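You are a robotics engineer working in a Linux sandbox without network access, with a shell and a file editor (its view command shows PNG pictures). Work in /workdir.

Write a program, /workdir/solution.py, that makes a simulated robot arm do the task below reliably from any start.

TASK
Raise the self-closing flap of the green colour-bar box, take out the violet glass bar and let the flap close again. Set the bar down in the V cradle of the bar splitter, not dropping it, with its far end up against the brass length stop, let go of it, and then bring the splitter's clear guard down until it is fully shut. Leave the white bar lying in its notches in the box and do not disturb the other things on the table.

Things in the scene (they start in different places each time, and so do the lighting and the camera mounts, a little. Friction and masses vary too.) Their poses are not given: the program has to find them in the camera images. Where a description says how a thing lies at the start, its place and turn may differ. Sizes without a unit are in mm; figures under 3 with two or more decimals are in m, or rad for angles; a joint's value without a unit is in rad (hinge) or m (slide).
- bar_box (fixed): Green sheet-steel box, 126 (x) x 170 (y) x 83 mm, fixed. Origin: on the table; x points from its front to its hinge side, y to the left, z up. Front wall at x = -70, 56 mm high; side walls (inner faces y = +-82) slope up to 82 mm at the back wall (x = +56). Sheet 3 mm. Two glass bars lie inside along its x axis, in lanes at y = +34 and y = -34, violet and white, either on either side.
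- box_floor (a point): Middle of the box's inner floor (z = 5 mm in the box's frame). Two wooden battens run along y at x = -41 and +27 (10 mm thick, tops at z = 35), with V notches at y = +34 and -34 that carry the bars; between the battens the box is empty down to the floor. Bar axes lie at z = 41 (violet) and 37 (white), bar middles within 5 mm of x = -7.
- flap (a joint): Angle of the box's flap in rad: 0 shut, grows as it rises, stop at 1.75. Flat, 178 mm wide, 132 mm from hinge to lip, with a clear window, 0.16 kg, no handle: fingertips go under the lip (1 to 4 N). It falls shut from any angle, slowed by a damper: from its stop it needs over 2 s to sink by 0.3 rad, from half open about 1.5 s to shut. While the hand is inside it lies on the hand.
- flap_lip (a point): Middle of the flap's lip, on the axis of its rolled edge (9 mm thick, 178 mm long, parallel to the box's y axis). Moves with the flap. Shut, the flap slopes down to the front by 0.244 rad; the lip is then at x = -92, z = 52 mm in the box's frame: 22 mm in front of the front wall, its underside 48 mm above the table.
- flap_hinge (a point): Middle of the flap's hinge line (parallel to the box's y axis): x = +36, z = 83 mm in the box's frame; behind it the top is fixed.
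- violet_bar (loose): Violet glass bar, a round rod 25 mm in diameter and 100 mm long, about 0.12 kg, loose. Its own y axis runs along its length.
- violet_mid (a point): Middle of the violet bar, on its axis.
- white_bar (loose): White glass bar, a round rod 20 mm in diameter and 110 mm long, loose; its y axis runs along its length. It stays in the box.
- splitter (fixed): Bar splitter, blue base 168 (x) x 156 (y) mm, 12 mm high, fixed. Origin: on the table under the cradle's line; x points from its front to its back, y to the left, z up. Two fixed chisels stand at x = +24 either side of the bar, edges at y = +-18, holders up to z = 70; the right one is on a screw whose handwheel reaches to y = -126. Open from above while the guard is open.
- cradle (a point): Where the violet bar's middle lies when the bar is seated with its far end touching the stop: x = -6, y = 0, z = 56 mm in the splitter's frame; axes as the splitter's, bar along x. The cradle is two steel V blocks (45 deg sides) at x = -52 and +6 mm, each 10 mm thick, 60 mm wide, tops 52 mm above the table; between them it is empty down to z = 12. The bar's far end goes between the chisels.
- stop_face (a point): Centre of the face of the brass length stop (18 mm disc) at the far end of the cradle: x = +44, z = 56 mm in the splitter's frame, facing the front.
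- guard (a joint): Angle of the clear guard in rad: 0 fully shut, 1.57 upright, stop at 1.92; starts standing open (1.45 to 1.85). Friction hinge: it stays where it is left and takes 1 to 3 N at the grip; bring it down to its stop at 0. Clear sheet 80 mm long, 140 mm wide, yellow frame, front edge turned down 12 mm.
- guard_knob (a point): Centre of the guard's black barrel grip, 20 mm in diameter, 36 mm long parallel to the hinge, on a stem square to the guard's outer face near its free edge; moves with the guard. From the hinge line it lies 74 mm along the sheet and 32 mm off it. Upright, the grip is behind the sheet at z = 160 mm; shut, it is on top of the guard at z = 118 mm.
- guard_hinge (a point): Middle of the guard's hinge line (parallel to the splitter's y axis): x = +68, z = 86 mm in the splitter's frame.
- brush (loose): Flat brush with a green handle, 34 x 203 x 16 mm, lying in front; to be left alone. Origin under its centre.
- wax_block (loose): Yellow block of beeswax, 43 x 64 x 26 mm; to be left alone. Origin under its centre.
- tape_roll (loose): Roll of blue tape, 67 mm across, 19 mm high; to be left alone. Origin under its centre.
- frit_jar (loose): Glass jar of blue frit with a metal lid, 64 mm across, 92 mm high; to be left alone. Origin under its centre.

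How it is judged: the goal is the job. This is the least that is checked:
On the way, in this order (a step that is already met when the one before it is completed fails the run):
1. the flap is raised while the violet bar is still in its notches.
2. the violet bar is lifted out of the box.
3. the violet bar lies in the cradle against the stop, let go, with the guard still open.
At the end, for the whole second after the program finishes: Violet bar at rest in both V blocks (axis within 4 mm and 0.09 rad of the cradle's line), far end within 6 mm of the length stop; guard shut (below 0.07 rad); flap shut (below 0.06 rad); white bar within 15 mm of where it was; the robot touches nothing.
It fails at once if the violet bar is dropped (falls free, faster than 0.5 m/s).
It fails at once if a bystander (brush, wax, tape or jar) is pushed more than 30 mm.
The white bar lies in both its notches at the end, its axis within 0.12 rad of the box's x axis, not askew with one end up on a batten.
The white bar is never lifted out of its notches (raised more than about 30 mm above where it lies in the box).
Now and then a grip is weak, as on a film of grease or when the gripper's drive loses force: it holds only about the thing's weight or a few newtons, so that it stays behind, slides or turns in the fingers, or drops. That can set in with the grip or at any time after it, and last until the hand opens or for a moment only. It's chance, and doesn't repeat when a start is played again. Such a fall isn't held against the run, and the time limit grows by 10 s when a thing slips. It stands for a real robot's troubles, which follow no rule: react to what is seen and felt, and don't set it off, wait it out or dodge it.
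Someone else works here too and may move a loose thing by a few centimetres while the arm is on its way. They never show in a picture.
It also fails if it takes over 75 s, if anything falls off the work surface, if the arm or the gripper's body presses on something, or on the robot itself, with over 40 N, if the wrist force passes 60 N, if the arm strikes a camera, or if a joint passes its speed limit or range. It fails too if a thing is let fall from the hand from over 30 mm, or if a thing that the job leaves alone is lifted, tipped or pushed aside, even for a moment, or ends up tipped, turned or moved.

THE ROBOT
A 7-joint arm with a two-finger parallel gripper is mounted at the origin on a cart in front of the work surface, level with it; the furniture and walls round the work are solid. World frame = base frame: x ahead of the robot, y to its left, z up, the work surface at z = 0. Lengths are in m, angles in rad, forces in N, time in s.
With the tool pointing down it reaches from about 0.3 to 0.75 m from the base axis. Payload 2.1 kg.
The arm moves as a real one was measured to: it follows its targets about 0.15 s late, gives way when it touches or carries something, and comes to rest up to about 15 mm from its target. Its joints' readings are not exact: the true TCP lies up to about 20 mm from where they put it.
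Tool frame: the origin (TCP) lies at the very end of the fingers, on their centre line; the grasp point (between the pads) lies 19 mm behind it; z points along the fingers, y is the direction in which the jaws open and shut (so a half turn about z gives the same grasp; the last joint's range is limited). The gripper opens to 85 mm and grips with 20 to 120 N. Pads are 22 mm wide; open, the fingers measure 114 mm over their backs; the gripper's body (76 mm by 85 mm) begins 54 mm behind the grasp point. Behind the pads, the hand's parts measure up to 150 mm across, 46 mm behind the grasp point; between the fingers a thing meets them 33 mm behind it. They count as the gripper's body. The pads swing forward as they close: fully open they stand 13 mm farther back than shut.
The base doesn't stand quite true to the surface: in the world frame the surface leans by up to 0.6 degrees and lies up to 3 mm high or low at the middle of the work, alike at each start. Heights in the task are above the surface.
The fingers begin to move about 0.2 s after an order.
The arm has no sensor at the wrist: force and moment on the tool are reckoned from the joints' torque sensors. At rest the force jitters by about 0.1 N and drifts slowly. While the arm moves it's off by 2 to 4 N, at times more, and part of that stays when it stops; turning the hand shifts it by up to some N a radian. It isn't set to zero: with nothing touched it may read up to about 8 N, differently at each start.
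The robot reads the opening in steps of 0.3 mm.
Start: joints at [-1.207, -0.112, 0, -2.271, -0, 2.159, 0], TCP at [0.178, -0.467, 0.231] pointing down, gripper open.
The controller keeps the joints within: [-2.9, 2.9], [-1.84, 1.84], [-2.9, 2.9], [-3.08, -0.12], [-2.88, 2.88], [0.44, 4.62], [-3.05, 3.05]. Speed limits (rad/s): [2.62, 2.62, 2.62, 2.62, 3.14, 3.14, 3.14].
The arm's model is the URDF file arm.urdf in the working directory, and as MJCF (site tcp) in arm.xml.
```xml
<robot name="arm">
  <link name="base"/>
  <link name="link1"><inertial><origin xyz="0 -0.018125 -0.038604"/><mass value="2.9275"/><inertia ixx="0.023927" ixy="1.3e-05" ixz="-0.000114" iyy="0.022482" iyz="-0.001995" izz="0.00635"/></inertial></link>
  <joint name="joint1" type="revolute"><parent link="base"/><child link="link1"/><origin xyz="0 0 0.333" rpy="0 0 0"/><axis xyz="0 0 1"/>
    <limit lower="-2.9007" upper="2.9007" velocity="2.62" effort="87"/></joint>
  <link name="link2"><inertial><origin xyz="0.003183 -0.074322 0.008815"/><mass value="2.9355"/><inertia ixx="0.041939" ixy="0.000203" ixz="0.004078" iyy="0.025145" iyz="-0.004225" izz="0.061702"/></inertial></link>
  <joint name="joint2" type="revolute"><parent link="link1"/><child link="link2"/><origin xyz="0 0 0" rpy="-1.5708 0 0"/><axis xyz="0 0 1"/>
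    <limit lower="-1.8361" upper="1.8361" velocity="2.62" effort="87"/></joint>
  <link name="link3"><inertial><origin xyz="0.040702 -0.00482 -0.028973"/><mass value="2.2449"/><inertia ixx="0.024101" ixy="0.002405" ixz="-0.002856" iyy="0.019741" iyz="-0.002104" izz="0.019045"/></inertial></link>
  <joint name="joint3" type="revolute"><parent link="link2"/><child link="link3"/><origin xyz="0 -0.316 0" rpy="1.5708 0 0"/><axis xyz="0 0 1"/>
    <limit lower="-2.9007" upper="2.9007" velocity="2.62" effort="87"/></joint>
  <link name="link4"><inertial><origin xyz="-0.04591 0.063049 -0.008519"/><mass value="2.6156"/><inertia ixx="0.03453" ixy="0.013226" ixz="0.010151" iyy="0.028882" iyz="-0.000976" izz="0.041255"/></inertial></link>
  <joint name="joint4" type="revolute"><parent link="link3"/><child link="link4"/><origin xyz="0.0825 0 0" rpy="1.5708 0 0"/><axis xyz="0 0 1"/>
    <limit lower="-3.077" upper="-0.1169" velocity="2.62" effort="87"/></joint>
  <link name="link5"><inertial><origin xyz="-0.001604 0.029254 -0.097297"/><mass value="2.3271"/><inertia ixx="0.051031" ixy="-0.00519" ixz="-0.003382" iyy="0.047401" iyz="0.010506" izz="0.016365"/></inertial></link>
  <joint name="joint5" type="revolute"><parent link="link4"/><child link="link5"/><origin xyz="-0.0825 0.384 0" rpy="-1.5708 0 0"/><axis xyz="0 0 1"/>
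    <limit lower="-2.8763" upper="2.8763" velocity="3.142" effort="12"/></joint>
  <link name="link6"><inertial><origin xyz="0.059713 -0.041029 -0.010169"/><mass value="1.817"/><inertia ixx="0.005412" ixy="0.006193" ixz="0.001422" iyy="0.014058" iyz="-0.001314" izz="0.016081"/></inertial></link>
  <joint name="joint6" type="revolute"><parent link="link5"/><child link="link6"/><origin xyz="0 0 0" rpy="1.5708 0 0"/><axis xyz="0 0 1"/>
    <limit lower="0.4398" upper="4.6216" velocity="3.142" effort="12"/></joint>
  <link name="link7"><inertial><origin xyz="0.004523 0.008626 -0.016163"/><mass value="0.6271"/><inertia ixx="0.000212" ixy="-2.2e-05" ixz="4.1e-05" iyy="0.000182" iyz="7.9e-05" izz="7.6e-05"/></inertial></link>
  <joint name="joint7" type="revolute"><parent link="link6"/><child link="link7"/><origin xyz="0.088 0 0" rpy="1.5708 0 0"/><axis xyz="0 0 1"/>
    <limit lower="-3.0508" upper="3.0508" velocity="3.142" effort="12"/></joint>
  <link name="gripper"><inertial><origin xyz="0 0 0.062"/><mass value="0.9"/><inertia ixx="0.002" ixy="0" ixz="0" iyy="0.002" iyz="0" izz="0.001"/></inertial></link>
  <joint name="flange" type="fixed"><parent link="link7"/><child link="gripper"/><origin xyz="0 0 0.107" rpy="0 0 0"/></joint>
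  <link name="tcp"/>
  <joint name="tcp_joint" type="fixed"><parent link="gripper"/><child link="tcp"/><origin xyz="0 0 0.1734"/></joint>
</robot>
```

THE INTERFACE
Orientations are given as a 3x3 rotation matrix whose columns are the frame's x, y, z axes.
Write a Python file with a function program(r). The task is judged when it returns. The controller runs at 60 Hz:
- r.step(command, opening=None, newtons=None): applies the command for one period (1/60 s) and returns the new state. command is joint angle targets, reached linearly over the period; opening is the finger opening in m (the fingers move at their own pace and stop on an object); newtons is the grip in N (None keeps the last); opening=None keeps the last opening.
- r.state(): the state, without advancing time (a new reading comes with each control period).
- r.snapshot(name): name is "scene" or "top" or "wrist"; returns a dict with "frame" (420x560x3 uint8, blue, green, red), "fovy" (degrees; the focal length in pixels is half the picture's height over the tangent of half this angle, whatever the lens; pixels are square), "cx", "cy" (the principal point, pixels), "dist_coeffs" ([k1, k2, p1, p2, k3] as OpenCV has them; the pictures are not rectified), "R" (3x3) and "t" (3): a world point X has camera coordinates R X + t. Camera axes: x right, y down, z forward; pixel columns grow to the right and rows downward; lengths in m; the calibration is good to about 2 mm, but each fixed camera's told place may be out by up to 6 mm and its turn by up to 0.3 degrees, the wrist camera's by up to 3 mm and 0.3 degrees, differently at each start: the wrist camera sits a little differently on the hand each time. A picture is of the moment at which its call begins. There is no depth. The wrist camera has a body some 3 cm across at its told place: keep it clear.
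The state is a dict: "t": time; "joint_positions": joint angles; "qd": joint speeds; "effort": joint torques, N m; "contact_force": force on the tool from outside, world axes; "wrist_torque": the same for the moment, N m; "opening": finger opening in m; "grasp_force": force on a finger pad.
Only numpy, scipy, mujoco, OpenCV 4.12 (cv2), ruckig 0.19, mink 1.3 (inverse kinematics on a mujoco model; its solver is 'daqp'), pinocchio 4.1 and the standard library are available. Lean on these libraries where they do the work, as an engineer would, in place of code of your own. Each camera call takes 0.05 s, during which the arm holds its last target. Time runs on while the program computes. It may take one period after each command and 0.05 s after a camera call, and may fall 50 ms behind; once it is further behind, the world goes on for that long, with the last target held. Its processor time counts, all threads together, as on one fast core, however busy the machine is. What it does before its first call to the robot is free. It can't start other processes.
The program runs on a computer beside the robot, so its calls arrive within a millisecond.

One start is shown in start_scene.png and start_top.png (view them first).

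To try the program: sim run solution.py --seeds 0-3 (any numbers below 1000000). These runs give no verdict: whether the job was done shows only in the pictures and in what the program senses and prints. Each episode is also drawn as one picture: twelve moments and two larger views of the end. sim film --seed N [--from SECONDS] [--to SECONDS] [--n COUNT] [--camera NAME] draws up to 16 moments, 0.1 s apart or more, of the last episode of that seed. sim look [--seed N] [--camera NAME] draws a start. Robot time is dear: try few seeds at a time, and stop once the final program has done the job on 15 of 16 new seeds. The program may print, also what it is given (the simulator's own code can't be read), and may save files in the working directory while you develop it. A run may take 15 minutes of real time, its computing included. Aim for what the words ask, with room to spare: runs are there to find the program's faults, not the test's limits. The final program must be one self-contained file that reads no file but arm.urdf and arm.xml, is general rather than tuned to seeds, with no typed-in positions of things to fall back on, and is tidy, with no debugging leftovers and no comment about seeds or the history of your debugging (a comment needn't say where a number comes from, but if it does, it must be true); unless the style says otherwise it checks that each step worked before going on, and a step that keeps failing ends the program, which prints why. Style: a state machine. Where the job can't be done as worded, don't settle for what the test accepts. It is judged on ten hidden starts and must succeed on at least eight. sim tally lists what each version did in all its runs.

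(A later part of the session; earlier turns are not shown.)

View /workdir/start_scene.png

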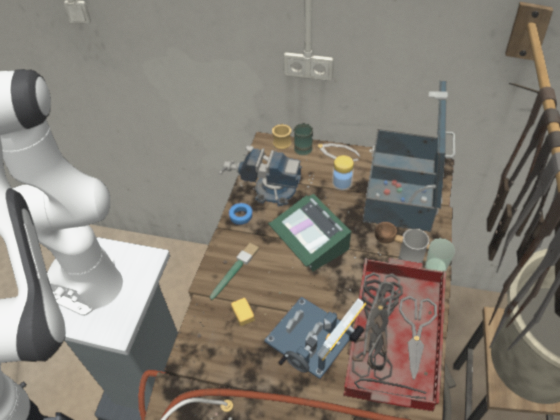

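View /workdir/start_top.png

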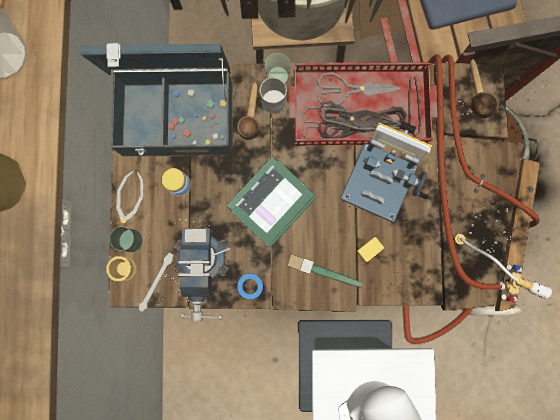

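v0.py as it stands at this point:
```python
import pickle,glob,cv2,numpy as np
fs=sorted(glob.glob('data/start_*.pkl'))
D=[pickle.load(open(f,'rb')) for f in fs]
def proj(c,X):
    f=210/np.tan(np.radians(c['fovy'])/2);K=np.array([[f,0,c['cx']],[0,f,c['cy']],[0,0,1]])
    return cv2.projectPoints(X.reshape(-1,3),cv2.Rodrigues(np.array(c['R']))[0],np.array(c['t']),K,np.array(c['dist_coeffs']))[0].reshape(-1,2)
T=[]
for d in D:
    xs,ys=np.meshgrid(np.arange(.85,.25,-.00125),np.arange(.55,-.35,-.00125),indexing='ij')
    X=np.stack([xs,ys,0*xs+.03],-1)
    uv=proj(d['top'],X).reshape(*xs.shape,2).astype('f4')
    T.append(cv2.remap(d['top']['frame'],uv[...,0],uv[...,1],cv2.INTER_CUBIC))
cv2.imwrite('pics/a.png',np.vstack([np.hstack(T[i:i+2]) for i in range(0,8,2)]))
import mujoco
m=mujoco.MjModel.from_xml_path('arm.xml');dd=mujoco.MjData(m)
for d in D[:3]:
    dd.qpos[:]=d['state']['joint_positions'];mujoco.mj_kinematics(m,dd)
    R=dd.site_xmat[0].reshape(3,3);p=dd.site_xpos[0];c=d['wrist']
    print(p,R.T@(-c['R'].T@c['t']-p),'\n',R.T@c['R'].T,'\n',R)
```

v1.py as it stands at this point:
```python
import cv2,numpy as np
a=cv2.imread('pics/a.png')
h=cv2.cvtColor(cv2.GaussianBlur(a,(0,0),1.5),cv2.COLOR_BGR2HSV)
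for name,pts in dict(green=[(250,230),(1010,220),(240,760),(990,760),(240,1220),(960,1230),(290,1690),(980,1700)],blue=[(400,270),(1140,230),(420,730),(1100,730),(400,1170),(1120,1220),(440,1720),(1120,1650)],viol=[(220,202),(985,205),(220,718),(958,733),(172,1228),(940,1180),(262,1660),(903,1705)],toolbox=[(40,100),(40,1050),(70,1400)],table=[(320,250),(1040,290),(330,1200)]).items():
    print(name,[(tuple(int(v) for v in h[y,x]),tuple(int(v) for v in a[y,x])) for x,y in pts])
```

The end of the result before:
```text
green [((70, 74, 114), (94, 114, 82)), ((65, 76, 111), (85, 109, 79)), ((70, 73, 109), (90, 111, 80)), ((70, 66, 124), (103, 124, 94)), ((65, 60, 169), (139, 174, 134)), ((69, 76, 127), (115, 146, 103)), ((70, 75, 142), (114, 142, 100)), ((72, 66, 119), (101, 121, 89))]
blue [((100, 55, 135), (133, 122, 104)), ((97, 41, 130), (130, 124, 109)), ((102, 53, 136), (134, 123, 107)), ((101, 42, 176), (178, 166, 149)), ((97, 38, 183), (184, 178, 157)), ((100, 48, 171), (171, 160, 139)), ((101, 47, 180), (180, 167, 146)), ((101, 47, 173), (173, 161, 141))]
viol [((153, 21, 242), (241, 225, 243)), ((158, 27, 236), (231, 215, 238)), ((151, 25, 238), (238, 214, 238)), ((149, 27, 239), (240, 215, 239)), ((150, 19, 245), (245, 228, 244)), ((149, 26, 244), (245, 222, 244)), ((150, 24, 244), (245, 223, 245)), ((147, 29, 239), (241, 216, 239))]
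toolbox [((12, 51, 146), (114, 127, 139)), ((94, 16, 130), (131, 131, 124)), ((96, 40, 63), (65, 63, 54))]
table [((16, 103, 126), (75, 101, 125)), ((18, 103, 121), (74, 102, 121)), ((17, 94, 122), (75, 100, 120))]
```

```bash
cd /workdir; cat > base.py <<'E'
import cv2, mink, mujoco, numpy as np
from ruckig import InputParameter, Ruckig, Trajectory
from scipy.spatial.transform import Rotation
cv2.setNumThreads(1)
DT=1/60
def pose(p=(0,0,0),R=np.eye(3)):
    T=np.eye(4);T[:3,:3]=R;T[:3,3]=p;return T
def rot(axis,a): return Rotation.from_euler(axis,a).as_matrix()
def tool(x,y,z,tilt=0.):
    return pose(np.array([x,y,z])/1000, rot('y',-np.radians(tilt))@np.diag([1.,-1,-1]))
def proj(c,X):
    f=210/np.tan(np.radians(c['fovy'])/2)
    P=X@np.array(c['R']).T+c['t'];x=P[...,:2]/P[...,2:]
    return f*x*(1+c['dist_coeffs'][0]*(x**2).sum(-1,keepdims=True))+[c['cx'],c['cy']]
CELL=.004
def plan_view(c,z):
    xs,ys=np.meshgrid(np.arange(.2,.9,CELL),np.arange(-.6,.7,CELL))
    uv=proj(c,np.stack([xs,ys,0*xs+z],-1)).astype('f4')
    return cv2.remap(c['frame'],uv[...,0],uv[...,1],cv2.INTER_LINEAR)
def mask(img,lo,hi): return (cv2.inRange(cv2.cvtColor(img,cv2.COLOR_BGR2HSV),lo,hi)>0).astype('f4')
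def search(layers):
    g=np.arange(-35,36)*CELL*1000;X,Y=np.meshgrid(g,g);best=(-9,)
    for yaw in np.radians(np.arange(-90,91,4)):
        x=np.cos(yaw)*X+np.sin(yaw)*Y;y=-np.sin(yaw)*X+np.cos(yaw)*Y;s=0
        for m,rects in layers:
            t=np.zeros(x.shape,'f4')
            for x0,x1,hy,w in rects: t[(x>x0)&(x<x1)&(abs(y)<hy)]=w
            s=s+cv2.filter2D(m,-1,t/t[t>0].sum(),borderType=cv2.BORDER_CONSTANT)
        _,v,_,(i,j)=cv2.minMaxLoc(s)
        if v>best[0]: best=(v,.2+i*CELL,-.6+j*CELL,yaw)
    print(np.round(best,3))
    return pose((best[1],best[2],0),rot('z',best[3]))
def coarse(c):
    v=plan_view(c,.07)
    B=search([(mask(v,(50,35,40),(88,255,255)),[(-112,72,108,-1),(-96,56,89,1),(-68,36,68,-.5)]),(mask(v,(0,0,190),(180,50,255)),[(10,36,68,-1),(-68,0,68,1)])])
    v=plan_view(c,.012)
    S=search([(mask(v,(90,22,75),(115,120,255)),[(-108,40,98,-1),(-88,40,78,1)])])
    return B,S
class Arm:
    def __init__(s,r):
        s.r=r;s.m=mujoco.MjModel.from_xml_path('arm.xml');s.d=mujoco.MjData(s.m)
        s.c=mink.Configuration(s.m);s.task=mink.FrameTask('tcp','site',1.,.3);s.post=mink.PostureTask(s.m,[0,0,3e-3,0,0,0,0]);s.post.set_target(np.zeros(7))
        s.lim=[mink.ConfigurationLimit(s.m,min_distance_from_limits=.05)]
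        s.s=r.state();s.q=np.array(s.s['joint_positions']);s.bias=np.zeros(7);s.log=[]
    def fk(s,q):
        s.d.qpos[:]=q;mujoco.mj_kinematics(s.m,s.d);return pose(s.d.site_xpos[0],s.d.site_xmat[0].reshape(3,3))
    def ik(s,T,n=2):
        s.c.update(s.q);s.task.set_target(mink.SE3.from_matrix(T))
        for _ in range(n):
            s.c.integrate_inplace(mink.solve_ik(s.c,[s.task,s.post],1.,'daqp',1e-4 if n==2 else 1e-2,limits=s.lim),1.)
        return s.c.q.copy()
    def step(s,**k):
        s.s=s.r.step(s.q+s.bias,**k);s.log.append((s.q.copy(),s.bias.copy(),s.s))
    def wait(s,t,**k):
        for _ in range(int(t/DT)): s.step(**k)
    def prof(s,v,a):
        i=InputParameter(1);i.current_position=[0];i.target_position=[1];i.max_velocity=[v];i.max_acceleration=[a];i.max_jerk=[a*8];t=Trajectory(1);Ruckig(1).calculate(i,t)
        return [t.at_time(min(x,t.duration))[0][0] for x in np.arange(DT,t.duration+DT,DT)]
    def move(s,T,v=.25):
        A=s.fk(s.q);w=Rotation.from_matrix(T[:3,:3]@A[:3,:3].T).as_rotvec();L=max(np.linalg.norm(T[:3,3]-A[:3,3]),.25*np.linalg.norm(w),1e-4)
        for u in s.prof(v/L,.8/L):
            s.q=s.ik(pose(A[:3,3]+u*(T[:3,3]-A[:3,3]),Rotation.from_rotvec(u*w).as_matrix()@A[:3,:3]));s.step()
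    def jmove(s,T):
        a=s.q.copy();b=s.ik(T,60);L=abs(b-a).max()
        for u in s.prof(1.2/L,2.5/L): s.q=a+u*(b-a);s.step()
    def err(s): return np.round(1000*(s.fk(s.s['joint_positions'])[:3,3]-s.fk(s.q)[:3,3]),1)
E
cat > t.py <<'E'
from base import *
import glob,pickle,time
for f in sorted(glob.glob('data/start_*')):
    t=time.time();coarse(pickle.load(open(f,'rb'))['top']);print(time.time()-t)
E
python3 t.py
cat > probe1.py <<'E'
exec(open('base.py').read())
import pickle,time
def program(r):
    a=Arm(r);top=r.snapshot('top');B,S=coarse(top);out=dict(B=B,S=S,top=top,v=[])
    def snap(n):
        a.wait(.4);e=[a.err()]
        for k in range(60):
            a.bias+=3*DT*(a.q-a.s['joint_positions']);a.step()
            if k%15==14:e.append(a.err())
        print(n,round(a.s['t'],2),*e,np.round(a.s['contact_force'],1))
        out['v'].append((n,r.snapshot('wrist'),a.s,r.snapshot('top'),r.snapshot('scene')))
    a.move(pose((0,0,.1))@a.fk(a.q))
    a.jmove(S@tool(0,0,260));snap('s_hi')
    a.move(S@tool(-10,0,130,10));snap('s_mid')
    a.wait(.1,opening=.025)
    a.move(S@tool(-30,0,100,18));snap('s_lo')
    a.wait(.1,opening=.085)
    a.move(S@tool(-30,0,220,0))
    a.move(B@tool(0,0,220));snap('b_hi')
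    a.move(B@tool(0,0,140));snap('b_mid')
    a.wait(.1,opening=.0)
    a.move(B@tool(-120,0,90,45));snap('b_lo')
    out['log']=a.log
    pickle.dump(out,open(f'data/p1_{time.time():.3f}.pkl','wb'))
E
sim run probe1.py --seeds 0-1
```

```text
[1.689 0.6   0.324 0.663]
[ 0.796  0.528  0.    -0.244]
0.6500115394592285
[1.736 0.584 0.268 0.942]
[ 0.777  0.584 -0.04  -0.454]
0.6031293869018555
[1.683 0.552 0.32  0.733]
[ 0.766  0.564 -0.04  -0.314]
0.6693518161773682
[1.721 0.528 0.296 0.873]
[ 0.784  0.544  0.016 -0.454]
0.6184635162353516
[1.729 0.564 0.328 0.733]
[ 0.796  0.596 -0.008 -0.384]
0.6339626312255859
[1.695 0.572 0.32  0.733]
[ 0.801  0.548 -0.004 -0.244]
0.6329977512359619
[1.713 0.576 0.268 0.663]
[ 0.794  0.532 -0.064 -0.244]
0.6344451904296875
[1.733 0.56  0.316 0.803]
[ 0.786  0.596 -0.016 -0.524]
0.6941723823547363
seed 0: ran (19.57 s, 0.31 s of it while the program computed)
  peaks (forces smoothed over 0.04 s; joint_speed as a share of its limit): {'wrist_N': 7.22, 'joint_speed': 0.97}
  printed:
    [1.683 0.552 0.32  0.733]
    [ 0.766  0.564 -0.04  -0.314]
    s_hi 3.73 [-6.   2.2 -2.1] [-4.6  1.8 -1.1] [-1.2  0.3  0.3] [ 0.3 -0.3 -0.3] [ 0.5 -0.4 -0.2] [-4.6  2.7 -4.7]
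    s_mid 6.24 [ 5.   1.5 -4.3] [ 5.3  0.9 -3.6] [ 3.3 -0.  -0.8] [-0.6  0.1  0.6] [-1.1  0.1  0.6] [-0.3  2.6 -6.8]
    s_lo 8.47 [-1.7  3.9  0.5] [-1.7  3.6  0.5] [-1.8  1.7  0.5] [-1.3 -0.3  1. ] [ 0.1 -0.5  2.1] [-2.7  2.1 -5.7]
    b_hi 12.91 [ 6.3 -5.9  1.4] [ 4.1 -5.   1.2] [ 0.1 -1.6  1.2] [-0.1  0.1 -0.1] [ 0.2  0.4 -0.3] [-2.7 -2.9 -3.9]
    b_mid 15.24 [-0.8 -0.9 -2.4] [ 1.1  0.2 -1.8] [ 2.6  1.2 -1. ] [-0.1 -0.3  0.3] [-1.  -0.8  0.8] [-3.5 -2.3 -4.6]
    b_lo 18.12 [-21.  -14.9 -13.1] [-14.5 -11.3  -6.8] [-3.  -2.1  2.5] [ 0.4 -1.4  3.7] [ 0.6 -0.7  0.7] [-2.3 -0.9 -5.8]
seed 1: ran (19.57 s, 0.29 s of it while the program computed)
  peaks (forces smoothed over 0.04 s; joint_speed as a share of its limit): {'wrist_N': 5.24, 'joint_speed': 0.92}
  printed:
    [1.736 0.584 0.268 0.942]
    [ 0.777  0.584 -0.04  -0.454]
    s_hi 3.73 [-5.8  1.9 -2.2] [-4.8  1.4 -1.1] [-1.6 -0.4  0.5] [ 0.1 -0.7 -0.4] [ 0.6  0.1 -0.2] [ 0.7  0.4 -1.9]
    s_mid 6.24 [ 5.4  3.  -4.9] [ 5.7  2.1 -4. ] [ 3.3 -0.  -0.7] [-0.8  0.1  0.6] [-1.2  0.1  0.6] [ 1.4 -0.2 -0.9]
    s_lo 8.47 [-1.4  4.   0.5] [-1.4  3.8  0.5] [-1.5  0.8  0.5] [-1.6 -0.6  0.5] [-1.   0.1  1. ] [0.3 0.3 0.2]
    b_hi 12.91 [ 5.4 -5.8  1.5] [ 3.1 -4.8  1.4] [-0.1 -1.2  1. ] [ 0.1  0.4 -0.3] [ 0.4  0.4 -0.2] [-0.9  2.3  0.7]
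    b_mid 15.24 [-0.9 -0.9 -2.3] [ 1.1  0.1 -1.7] [ 2.7  1.  -1. ] [-0.1 -0.3  0.3] [-1.1 -0.7  0.8] [ 0.2  2.1 -1.7]
    b_lo 18.12 [-11.3 -17.5  -9.5] [-10.5 -12.7  -7.5] [-3.2 -1.5  1. ] [-1.2  1.   3.4] [-0.9 -0.1  2.1] [-2.7  0.1  1. ]
seed 0 drawn, picture: /workdir/pics/film_10_0.png
seed 1 drawn, picture: /workdir/pics/film_10_1.png
2 run
```

```bash
cd /workdir; cat > t.py <<'E'
from base import *
import glob,pickle
np.set_printoptions(precision=3,suppress=True,linewidth=150)
for k,f in enumerate(sorted(glob.glob('data/p1_*'))):
    d=pickle.load(open(f,'rb'))
    ims=[cv2.resize(v[1]['frame'],None,fx=1.6,fy=1.6,interpolation=cv2.INTER_CUBIC) for v in d['v']]
    cv2.imwrite(f'pics/w{k}.png',np.vstack([np.hstack(ims[i:i+2]) for i in (0,2,4)]))
    qd=np.array([l[2]['qd'] for l in d['log']]);i=abs(qd).max(1).argmax();print(i,d['log'][i][2]['t'],qd[i])
    for v in d['v']: print(v[0],v[2]['joint_positions'])
E
python3 t.py
```

View /workdir/pics/w0.png

View /workdir/pics/film_10_0.png

```text
932 16.6583 [ 0.019 -0.006 -0.575 -0.434  2.861 -0.917 -3.061]
s_hi [-0.656  0.064  0.596 -1.997 -0.04   2.05   0.27 ]
s_mid [-0.057  0.104  0.001 -2.357 -0.091  2.629  0.337]
s_lo [-0.047  0.093 -0.029 -2.542 -0.347  2.939  0.571]
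b_hi [ 0.517  0.305  0.01  -1.76  -0.002  2.063 -0.21 ]
b_mid [ 0.526  0.387 -0.001 -1.854  0.001  2.243 -0.21 ]
b_lo [ 0.484  0.101 -0.012 -2.528  2.514  2.824 -2.724]
931 16.625 [-0.1   -0.001 -0.359 -0.271  2.323 -0.67  -2.881]
s_hi [-0.664  0.137  0.622 -1.92  -0.089  2.031  0.45 ]
s_mid [-0.045  0.159 -0.001 -2.277 -0.133  2.593  0.52 ]
s_lo [-0.02   0.147 -0.034 -2.451 -0.437  2.87   0.809]
b_hi [ 0.422  0.319  0.009 -1.738 -0.002  2.056 -0.514]
b_mid [ 0.43   0.399 -0.001 -1.834  0.     2.236 -0.514]
b_lo [ 0.212  0.147  0.001 -2.492  1.829  2.631 -2.428]
```

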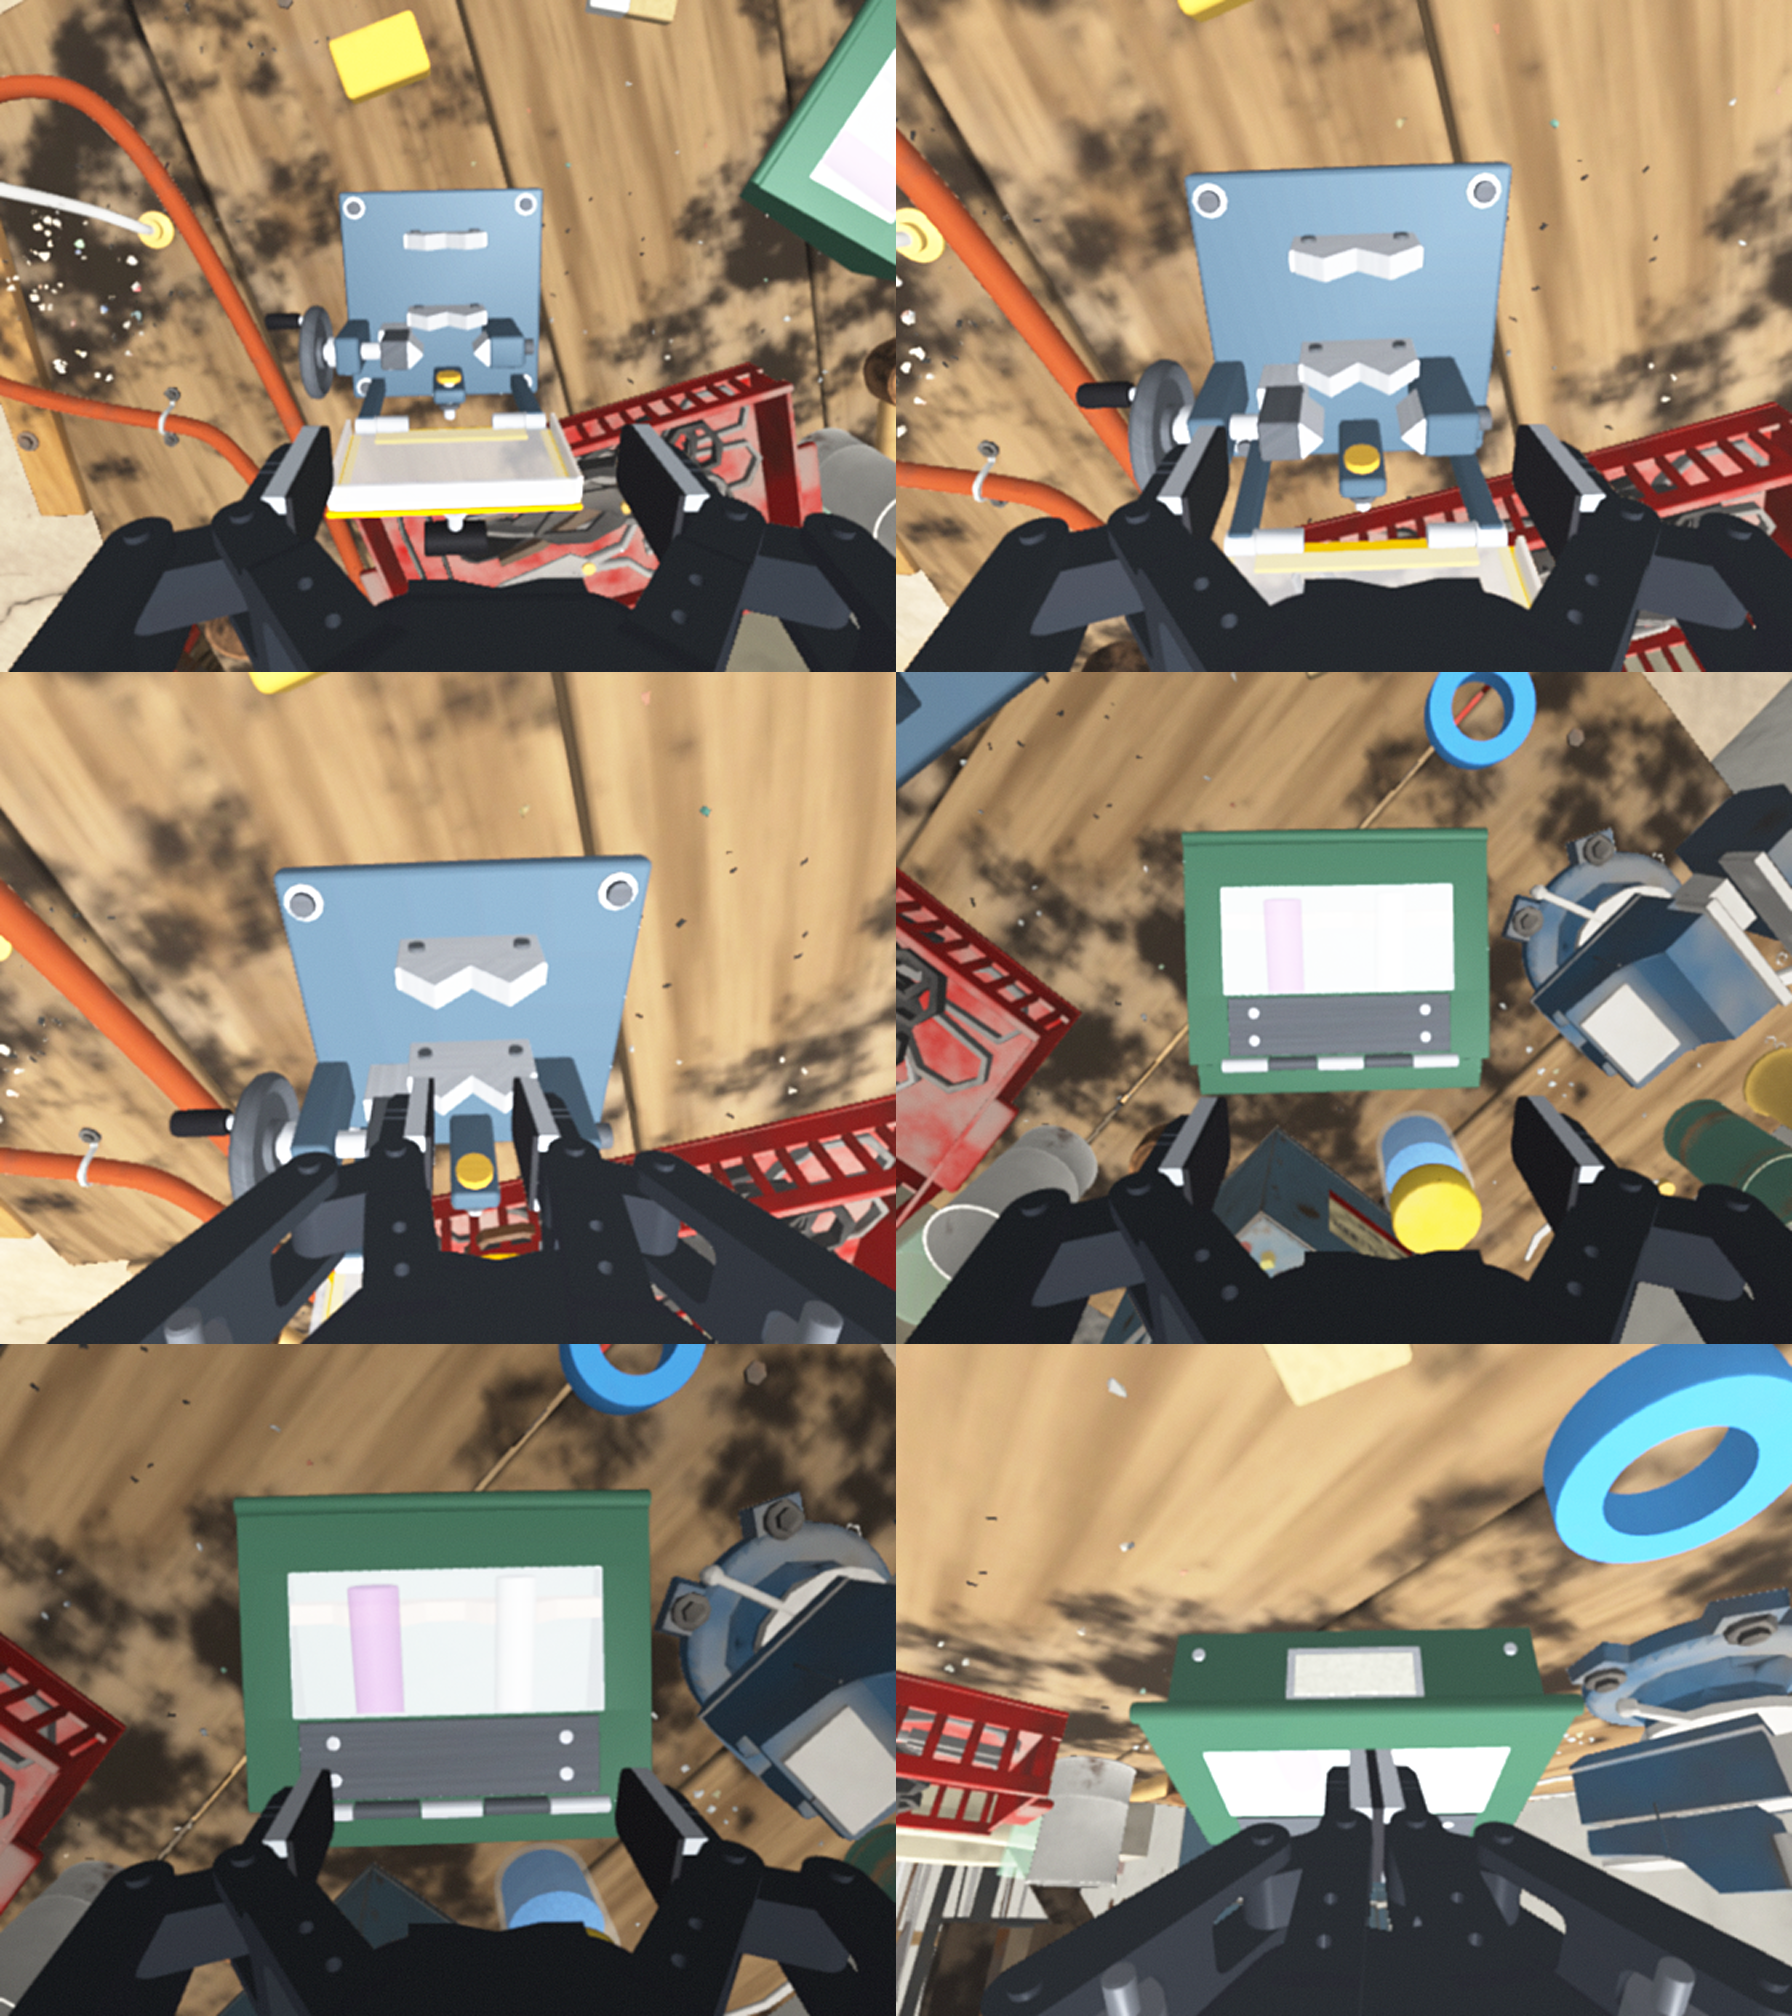

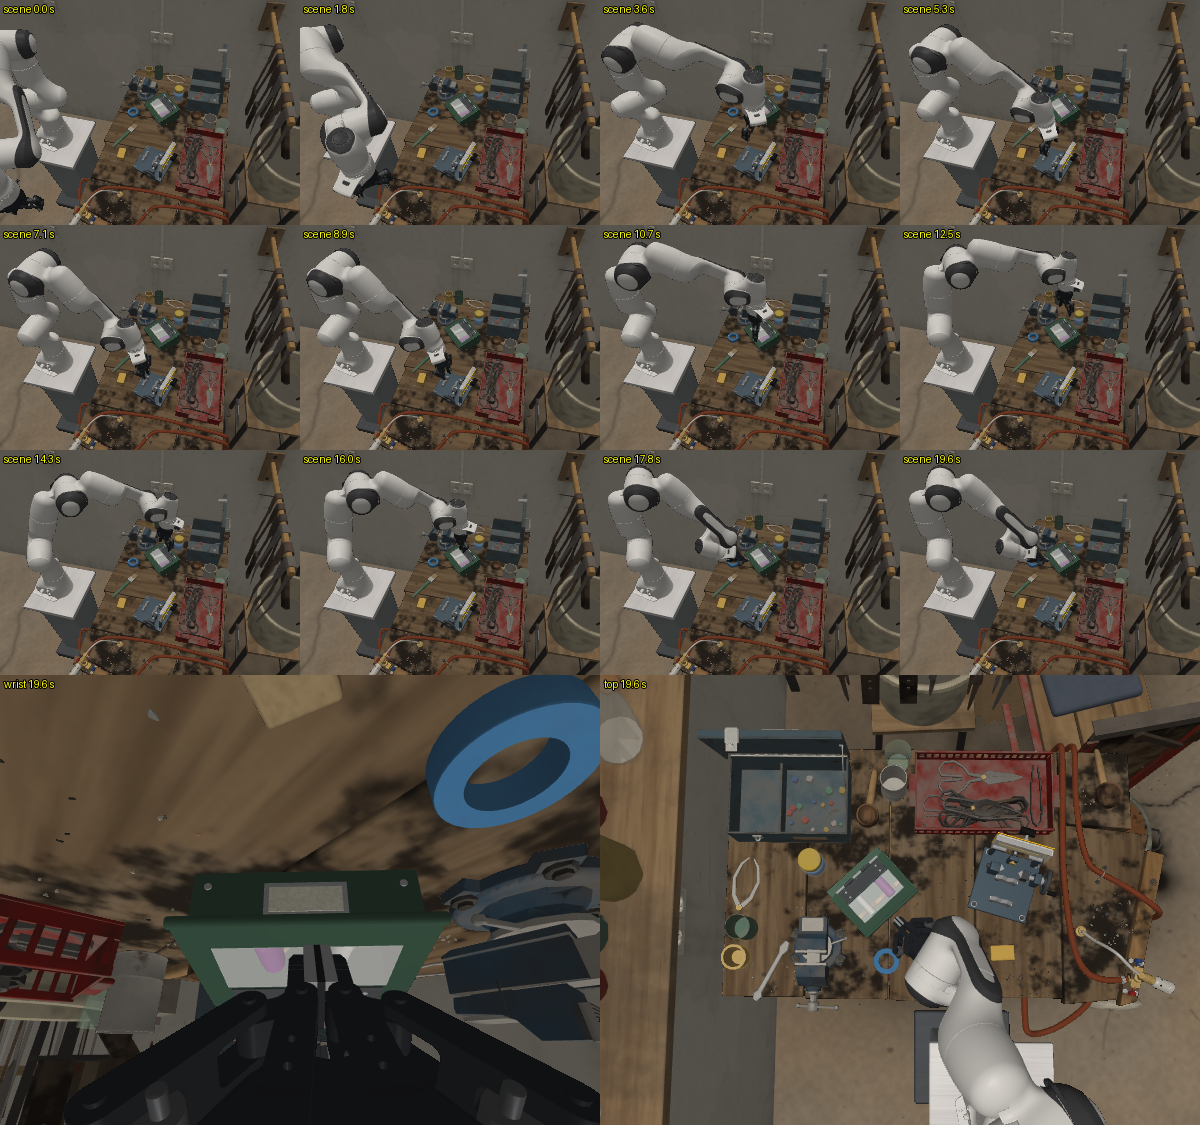

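```bash
cd /workdir; cat > t.py <<'E'
from base import *
import glob,pickle
d=pickle.load(open(sorted(glob.glob('data/p1_*'))[0],'rb'))
def crop(i,x0,y0,x1,y1,k):
    im=cv2.resize(d['v'][i][1]['frame'][y0:y1,x0:x1],None,fx=k,fy=k,interpolation=cv2.INTER_CUBIC)
    for x in range(-(-x0//20)*20,x1,20): cv2.putText(im,str(x),(int((x-x0+.5)*k),12),0,.4,(0,0,255));cv2.line(im,(int((x-x0+.5)*k),0),(int((x-x0+.5)*k),20),(0,0,255))
    for y in range(-(-y0//20)*20,y1,20): cv2.putText(im,str(y),(0,int((y-y0+.5)*k)),0,.4,(0,0,255));cv2.line(im,(0,int((y-y0+.5)*k)),(20,int((y-y0+.5)*k)),(0,0,255))
    return im
cv2.imwrite('pics/a.png',crop(1,150,90,410,380,5))
cv2.imwrite('pics/b.png',crop(4,130,80,430,330,5))
E
python3 t.py
```

View /workdir/pics/a.png

View /workdir/pics/b.png

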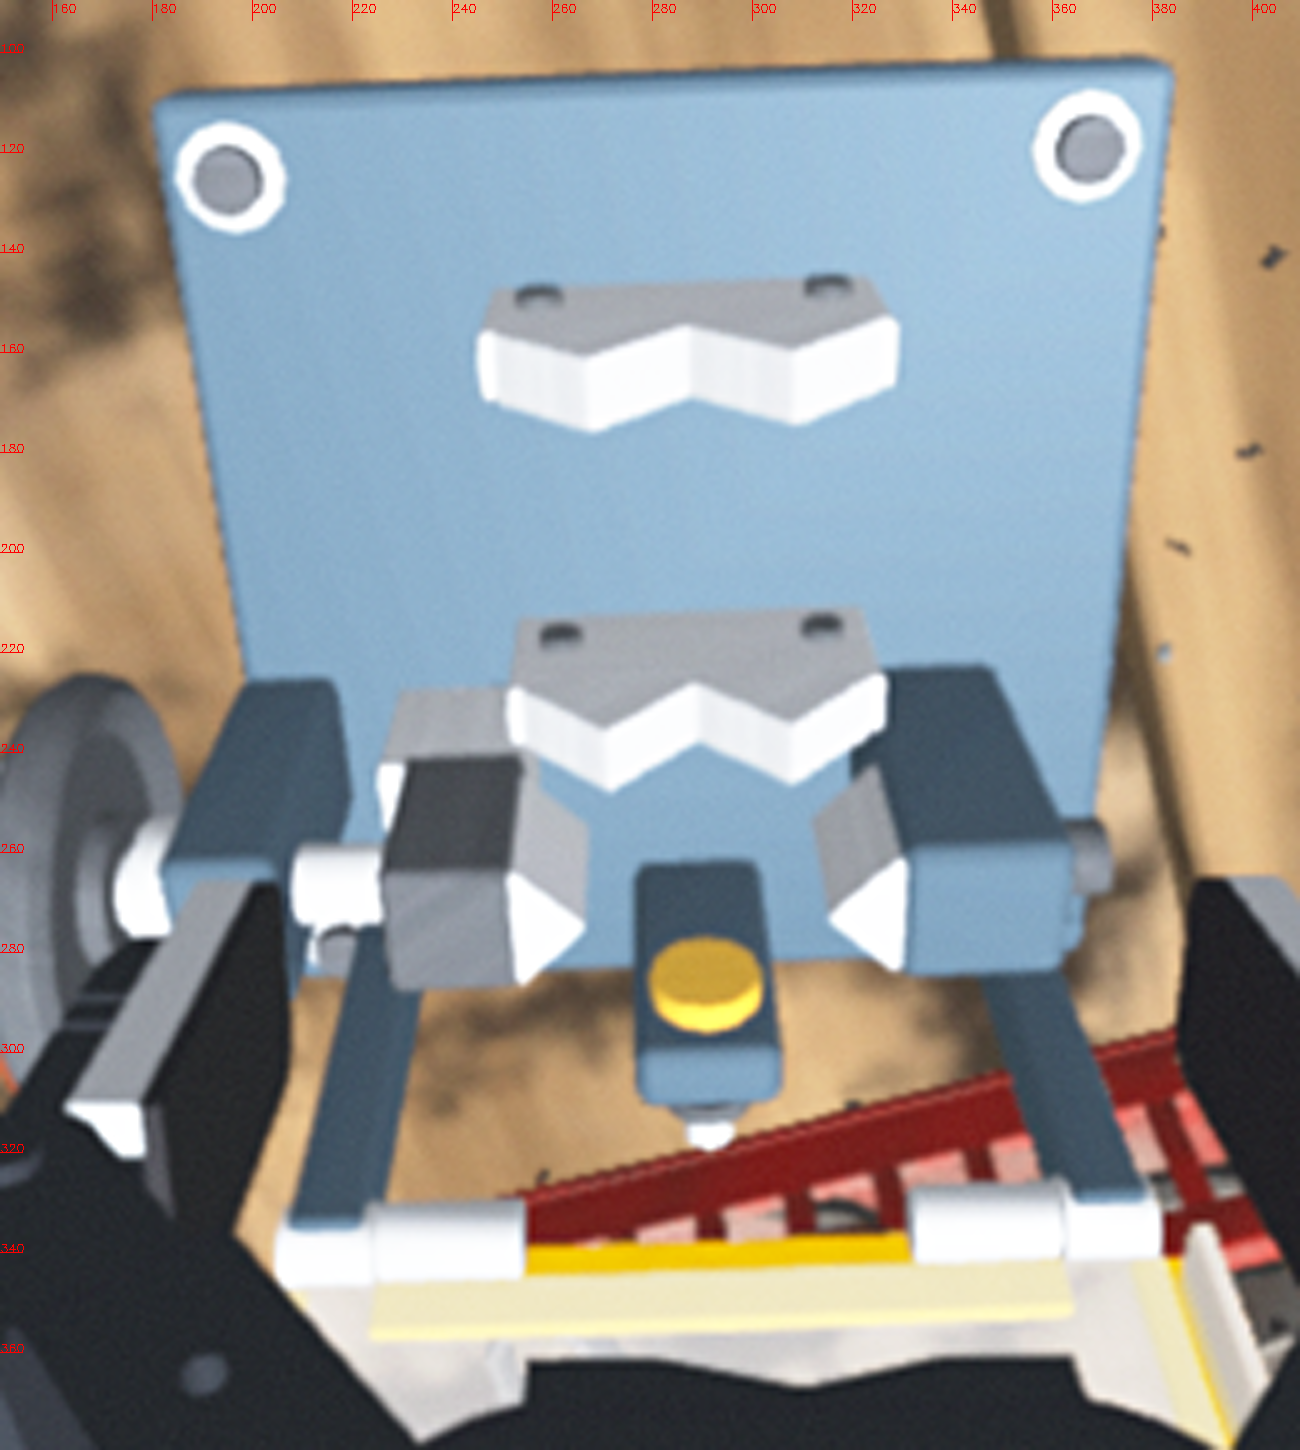

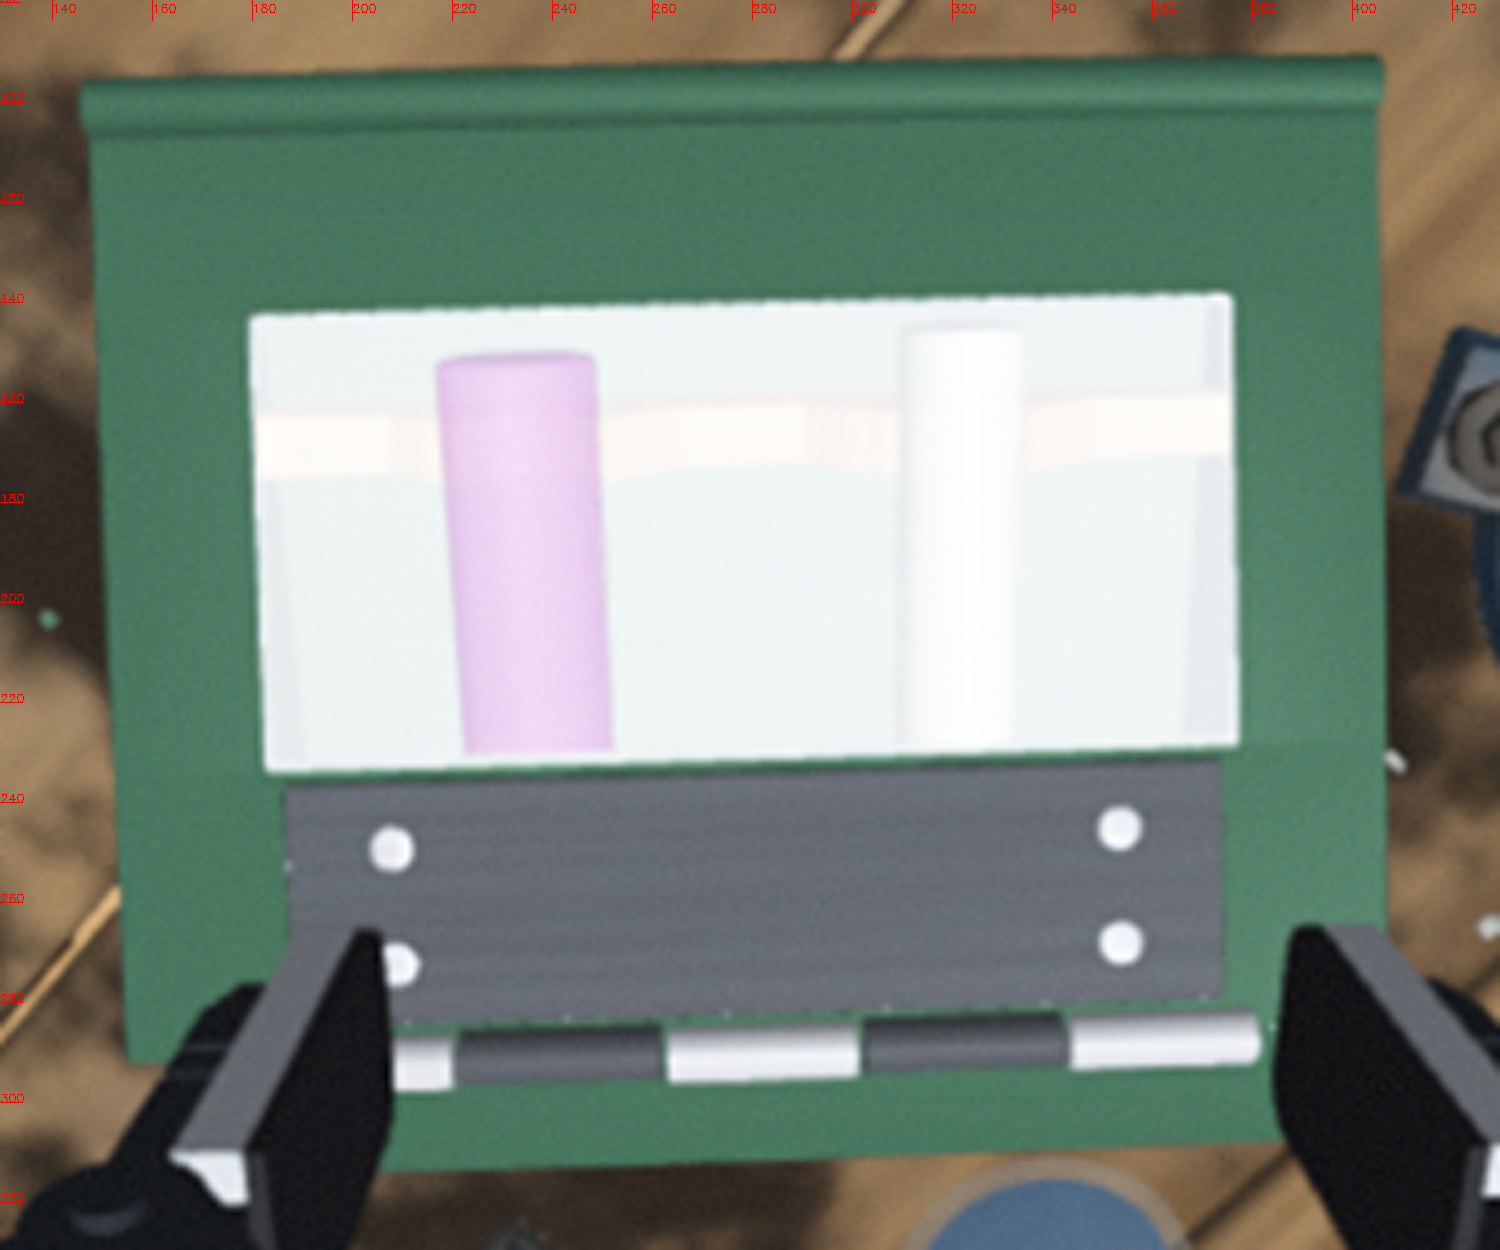

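```bash
cd /workdir; cat > t.py <<'E'
from base import *
import glob,pickle
from scipy.optimize import least_squares
np.set_printoptions(precision=2,suppress=True,linewidth=150)
d=pickle.load(open(sorted(glob.glob('data/p1_*'))[0],'rb'))
def fit(c,T0,pts,o):
    X=np.array([p[0] for p in pts])/1000;uv=np.array([p[1] for p in pts])/5+o-.5
    mk=lambda v:T0@pose(v[:3],Rotation.from_rotvec(v[3:]).as_matrix())
    f=lambda v:np.r_[(proj(c,X@mk(v)[:3,:3].T+mk(v)[:3,3])-uv).ravel(),v[3:5]/.03]
    s=least_squares(f,np.zeros(6));print(s.x[:3]*1000,np.degrees(s.x[3:]),s.fun);return mk(s.x)
def back(c,T,uv,o,p0,n,k=5):
    uv=np.array(uv)/k+o-.5;f=210/np.tan(np.radians(c['fovy'])/2)
    x=cv2.undistortPoints(uv.reshape(1,1,2),np.array([[f,0,c['cx']],[0,f,c['cy']],[0,0,1]]),np.array(c['dist_coeffs'])).ravel()
    Ti=np.linalg.inv(T);C=1000*(Ti[:3,:3]@(-c['R'].T@c['t'])+Ti[:3,3]);r=Ti[:3,:3]@c['R'].T@np.r_[x,1]
    return C+r*(np.dot(np.array(p0)-C,n)/np.dot(r,n))
c=d['v'][1][1];o=np.array([150,90])
pts=[((-57,-13.7,52),(585,357)),((-57,13.7,52),(793,350)),((-57,0,38.3),(689,325)),((-47,-13.7,52),(594,432)),((-47,13.7,52),(800,425)),((-47,0,38.3),(692,397)),
((1,-13.7,52),(603,727)),((1,13.7,52),(790,722)),((1,0,38.3),(696,682)),((11,-13.7,52),(610,792)),((11,13.7,52),(793,784)),((11,0,38.3),(700,743)),((44,0,56),(705,971)),((-57,-30,12),(495,288)),((-57,30,12),(870,277)),((1,-30,12),(518,619)),((1,30,12),(860,607)),((24,-18,70),(586,925)),((24,18,70),(828,917))]
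T=fit(c,d['S'],pts[:17],o)
for uv in [(155,108),(1173,70),(660,76),(660,90),(245,675),(1095,810),(860,958),(540,969),(231,178),(1087,146)]: print(uv,back(c,T,uv,o,(0,0,12),(0,0,1)))
print(back(c,T,(660,76),o,(0,0,0),(0,0,1)))
for uv in [(586,925),(828,917),(478,332),(900,320)]: print(uv,back(c,T,uv,o,(24 if uv[1]>900 else -57,0,12),(1,0,0)))
for uv in [(277,1255),(1161,1228)]: print(uv,back(c,T,uv,o,(0,0,86),(0,0,1)))
print('pads')
a=Arm.__new__(Arm);a.m=mujoco.MjModel.from_xml_path('arm.xml');a.d=mujoco.MjData(a.m)
H=a.fk(d['v'][1][2]['joint_positions']);print(d['v'][1][2]['opening'])
for uv in [(250,880),(140,1103),(1228,878),(278,882),(1196,878)]: print(uv,back(c,H,uv,o,(-11,0,0),(1,0,0)))
c=d['v'][4][1];o=np.array([130,80])
pts=[((-92,-89,52),(80,108)),((-92,89,52),(1384,80)),((36,0,83),(764,1055)),((36,-89,85),(128,1064)),((56,0,83),(768,1157))]
T=fit(c,d['B'],pts,o)
n=np.array([-np.sin(.244),0,np.cos(.244)]);u=np.array([-np.cos(.244),0,-np.sin(.244)]);h=np.array([36,0,83])
for uv in [(249,316),(1232,293),(265,772),(1240,745),(286,788),(1222,760),(1222,996),(92,200),(1380,200),(1388,900),(120,900),(730,66)]:
    p=back(c,T,uv,o,h+1.5*n,n);print(uv,p,(p-h)@u)
print(back(c,T,(400,1172),o,(0,0,83),(0,0,1)),back(c,T,(1250,1142),o,(0,0,83),(0,0,1)))
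print(back(c,T,(515,355),o,(0,0,41),(0,0,1)))
E
python3 t.py
```

```text
[15.21  0.01 11.9 ] [-0.62 -1.66  1.58] [ 1.    0.33  0.25  0.39 -0.08  0.47 -0.11 -0.54 -1.28 -0.45 -0.4  -0.47  1.06  1.    0.1   0.81 -0.02  0.57  0.22 -0.75 -0.63 -0.32 -0.6  -0.77
 -0.04  0.4  -0.41  0.07  0.55 -0.24 -0.06 -0.37  0.48 -0.23 -0.36 -0.97]
(155, 108) [-86.43 -78.88  12.  ]
(1173, 70) [-87.02  74.39  12.  ]
(660, 76) [-88.3   -2.73  12.  ]
(660, 90) [-86.28  -2.78  12.  ]
(245, 675) [ 10.68 -79.1   12.  ]
(1095, 810) [45.12 74.9  12.  ]
(860, 958) [77.94 31.87 12.  ]
(540, 969) [ 78.1  -30.93  12.  ]
(231, 178) [-75.62 -68.89  12.  ]
(1087, 146) [-76.14  62.3   12.  ]
[-86.88  -2.56   0.  ]
(586, 925) [ 24.   -17.76  68.55]
(828, 917) [24.   17.9  68.51]
(478, 332) [-57.  -30.1  37. ]
(900, 320) [-57.    30.15  37.98]
(277, 1255) [ 70.85 -66.49  86.  ]
(1161, 1228) [71.2  67.47 86.  ]
pads
0.08544900000000001
(250, 880) [-11.    41.14 -24.8 ]
(140, 1103) [-11.   40.7 -56.4]
(1228, 878) [-11.   -43.59 -24.55]
(278, 882) [-11.    38.63 -25.15]
(1196, 878) [-11.   -40.79 -24.52]
[ 6.22 -7.12 12.41] [-1.14  0.45  1.39] [ 0.26  0.36  0.54 -0.07 -0.32 -2.27  0.06  0.84 -0.58  1.16 -0.66  0.26]
(249, 316) [-64.45 -67.07  59.54] 103.13904037830517
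(1232, 293) [-64.28  66.91  59.58] 102.96459282674144
(265, 772) [ -3.96 -67.72  74.6 ] 40.80223409091616
(1240, 745) [-3.88 67.55 74.62] 40.71984183078635
(286, 788) [ -1.72 -64.92  75.16] 38.49714992642672
(1222, 760) [-1.91 65.   75.11] 38.69222123456543
(1222, 996) [30.64 64.92 83.21] 5.147625468588602
(92, 200) [-80.21 -87.79  55.61] 119.38420842093244
(1380, 200) [-76.18  87.61  56.62] 115.23321987176314
(1388, 900) [18.09 88.62 80.09] 18.0795512514563
(120, 900) [ 12.95 -88.9   78.81] 23.379577173825048
(730, 66) [-95.19  -0.9   51.88] 134.82021882692243
[ 55.8  -53.08  83.  ] [55.39 71.08 83.  ]
[-55.95 -33.83  41.  ]
```

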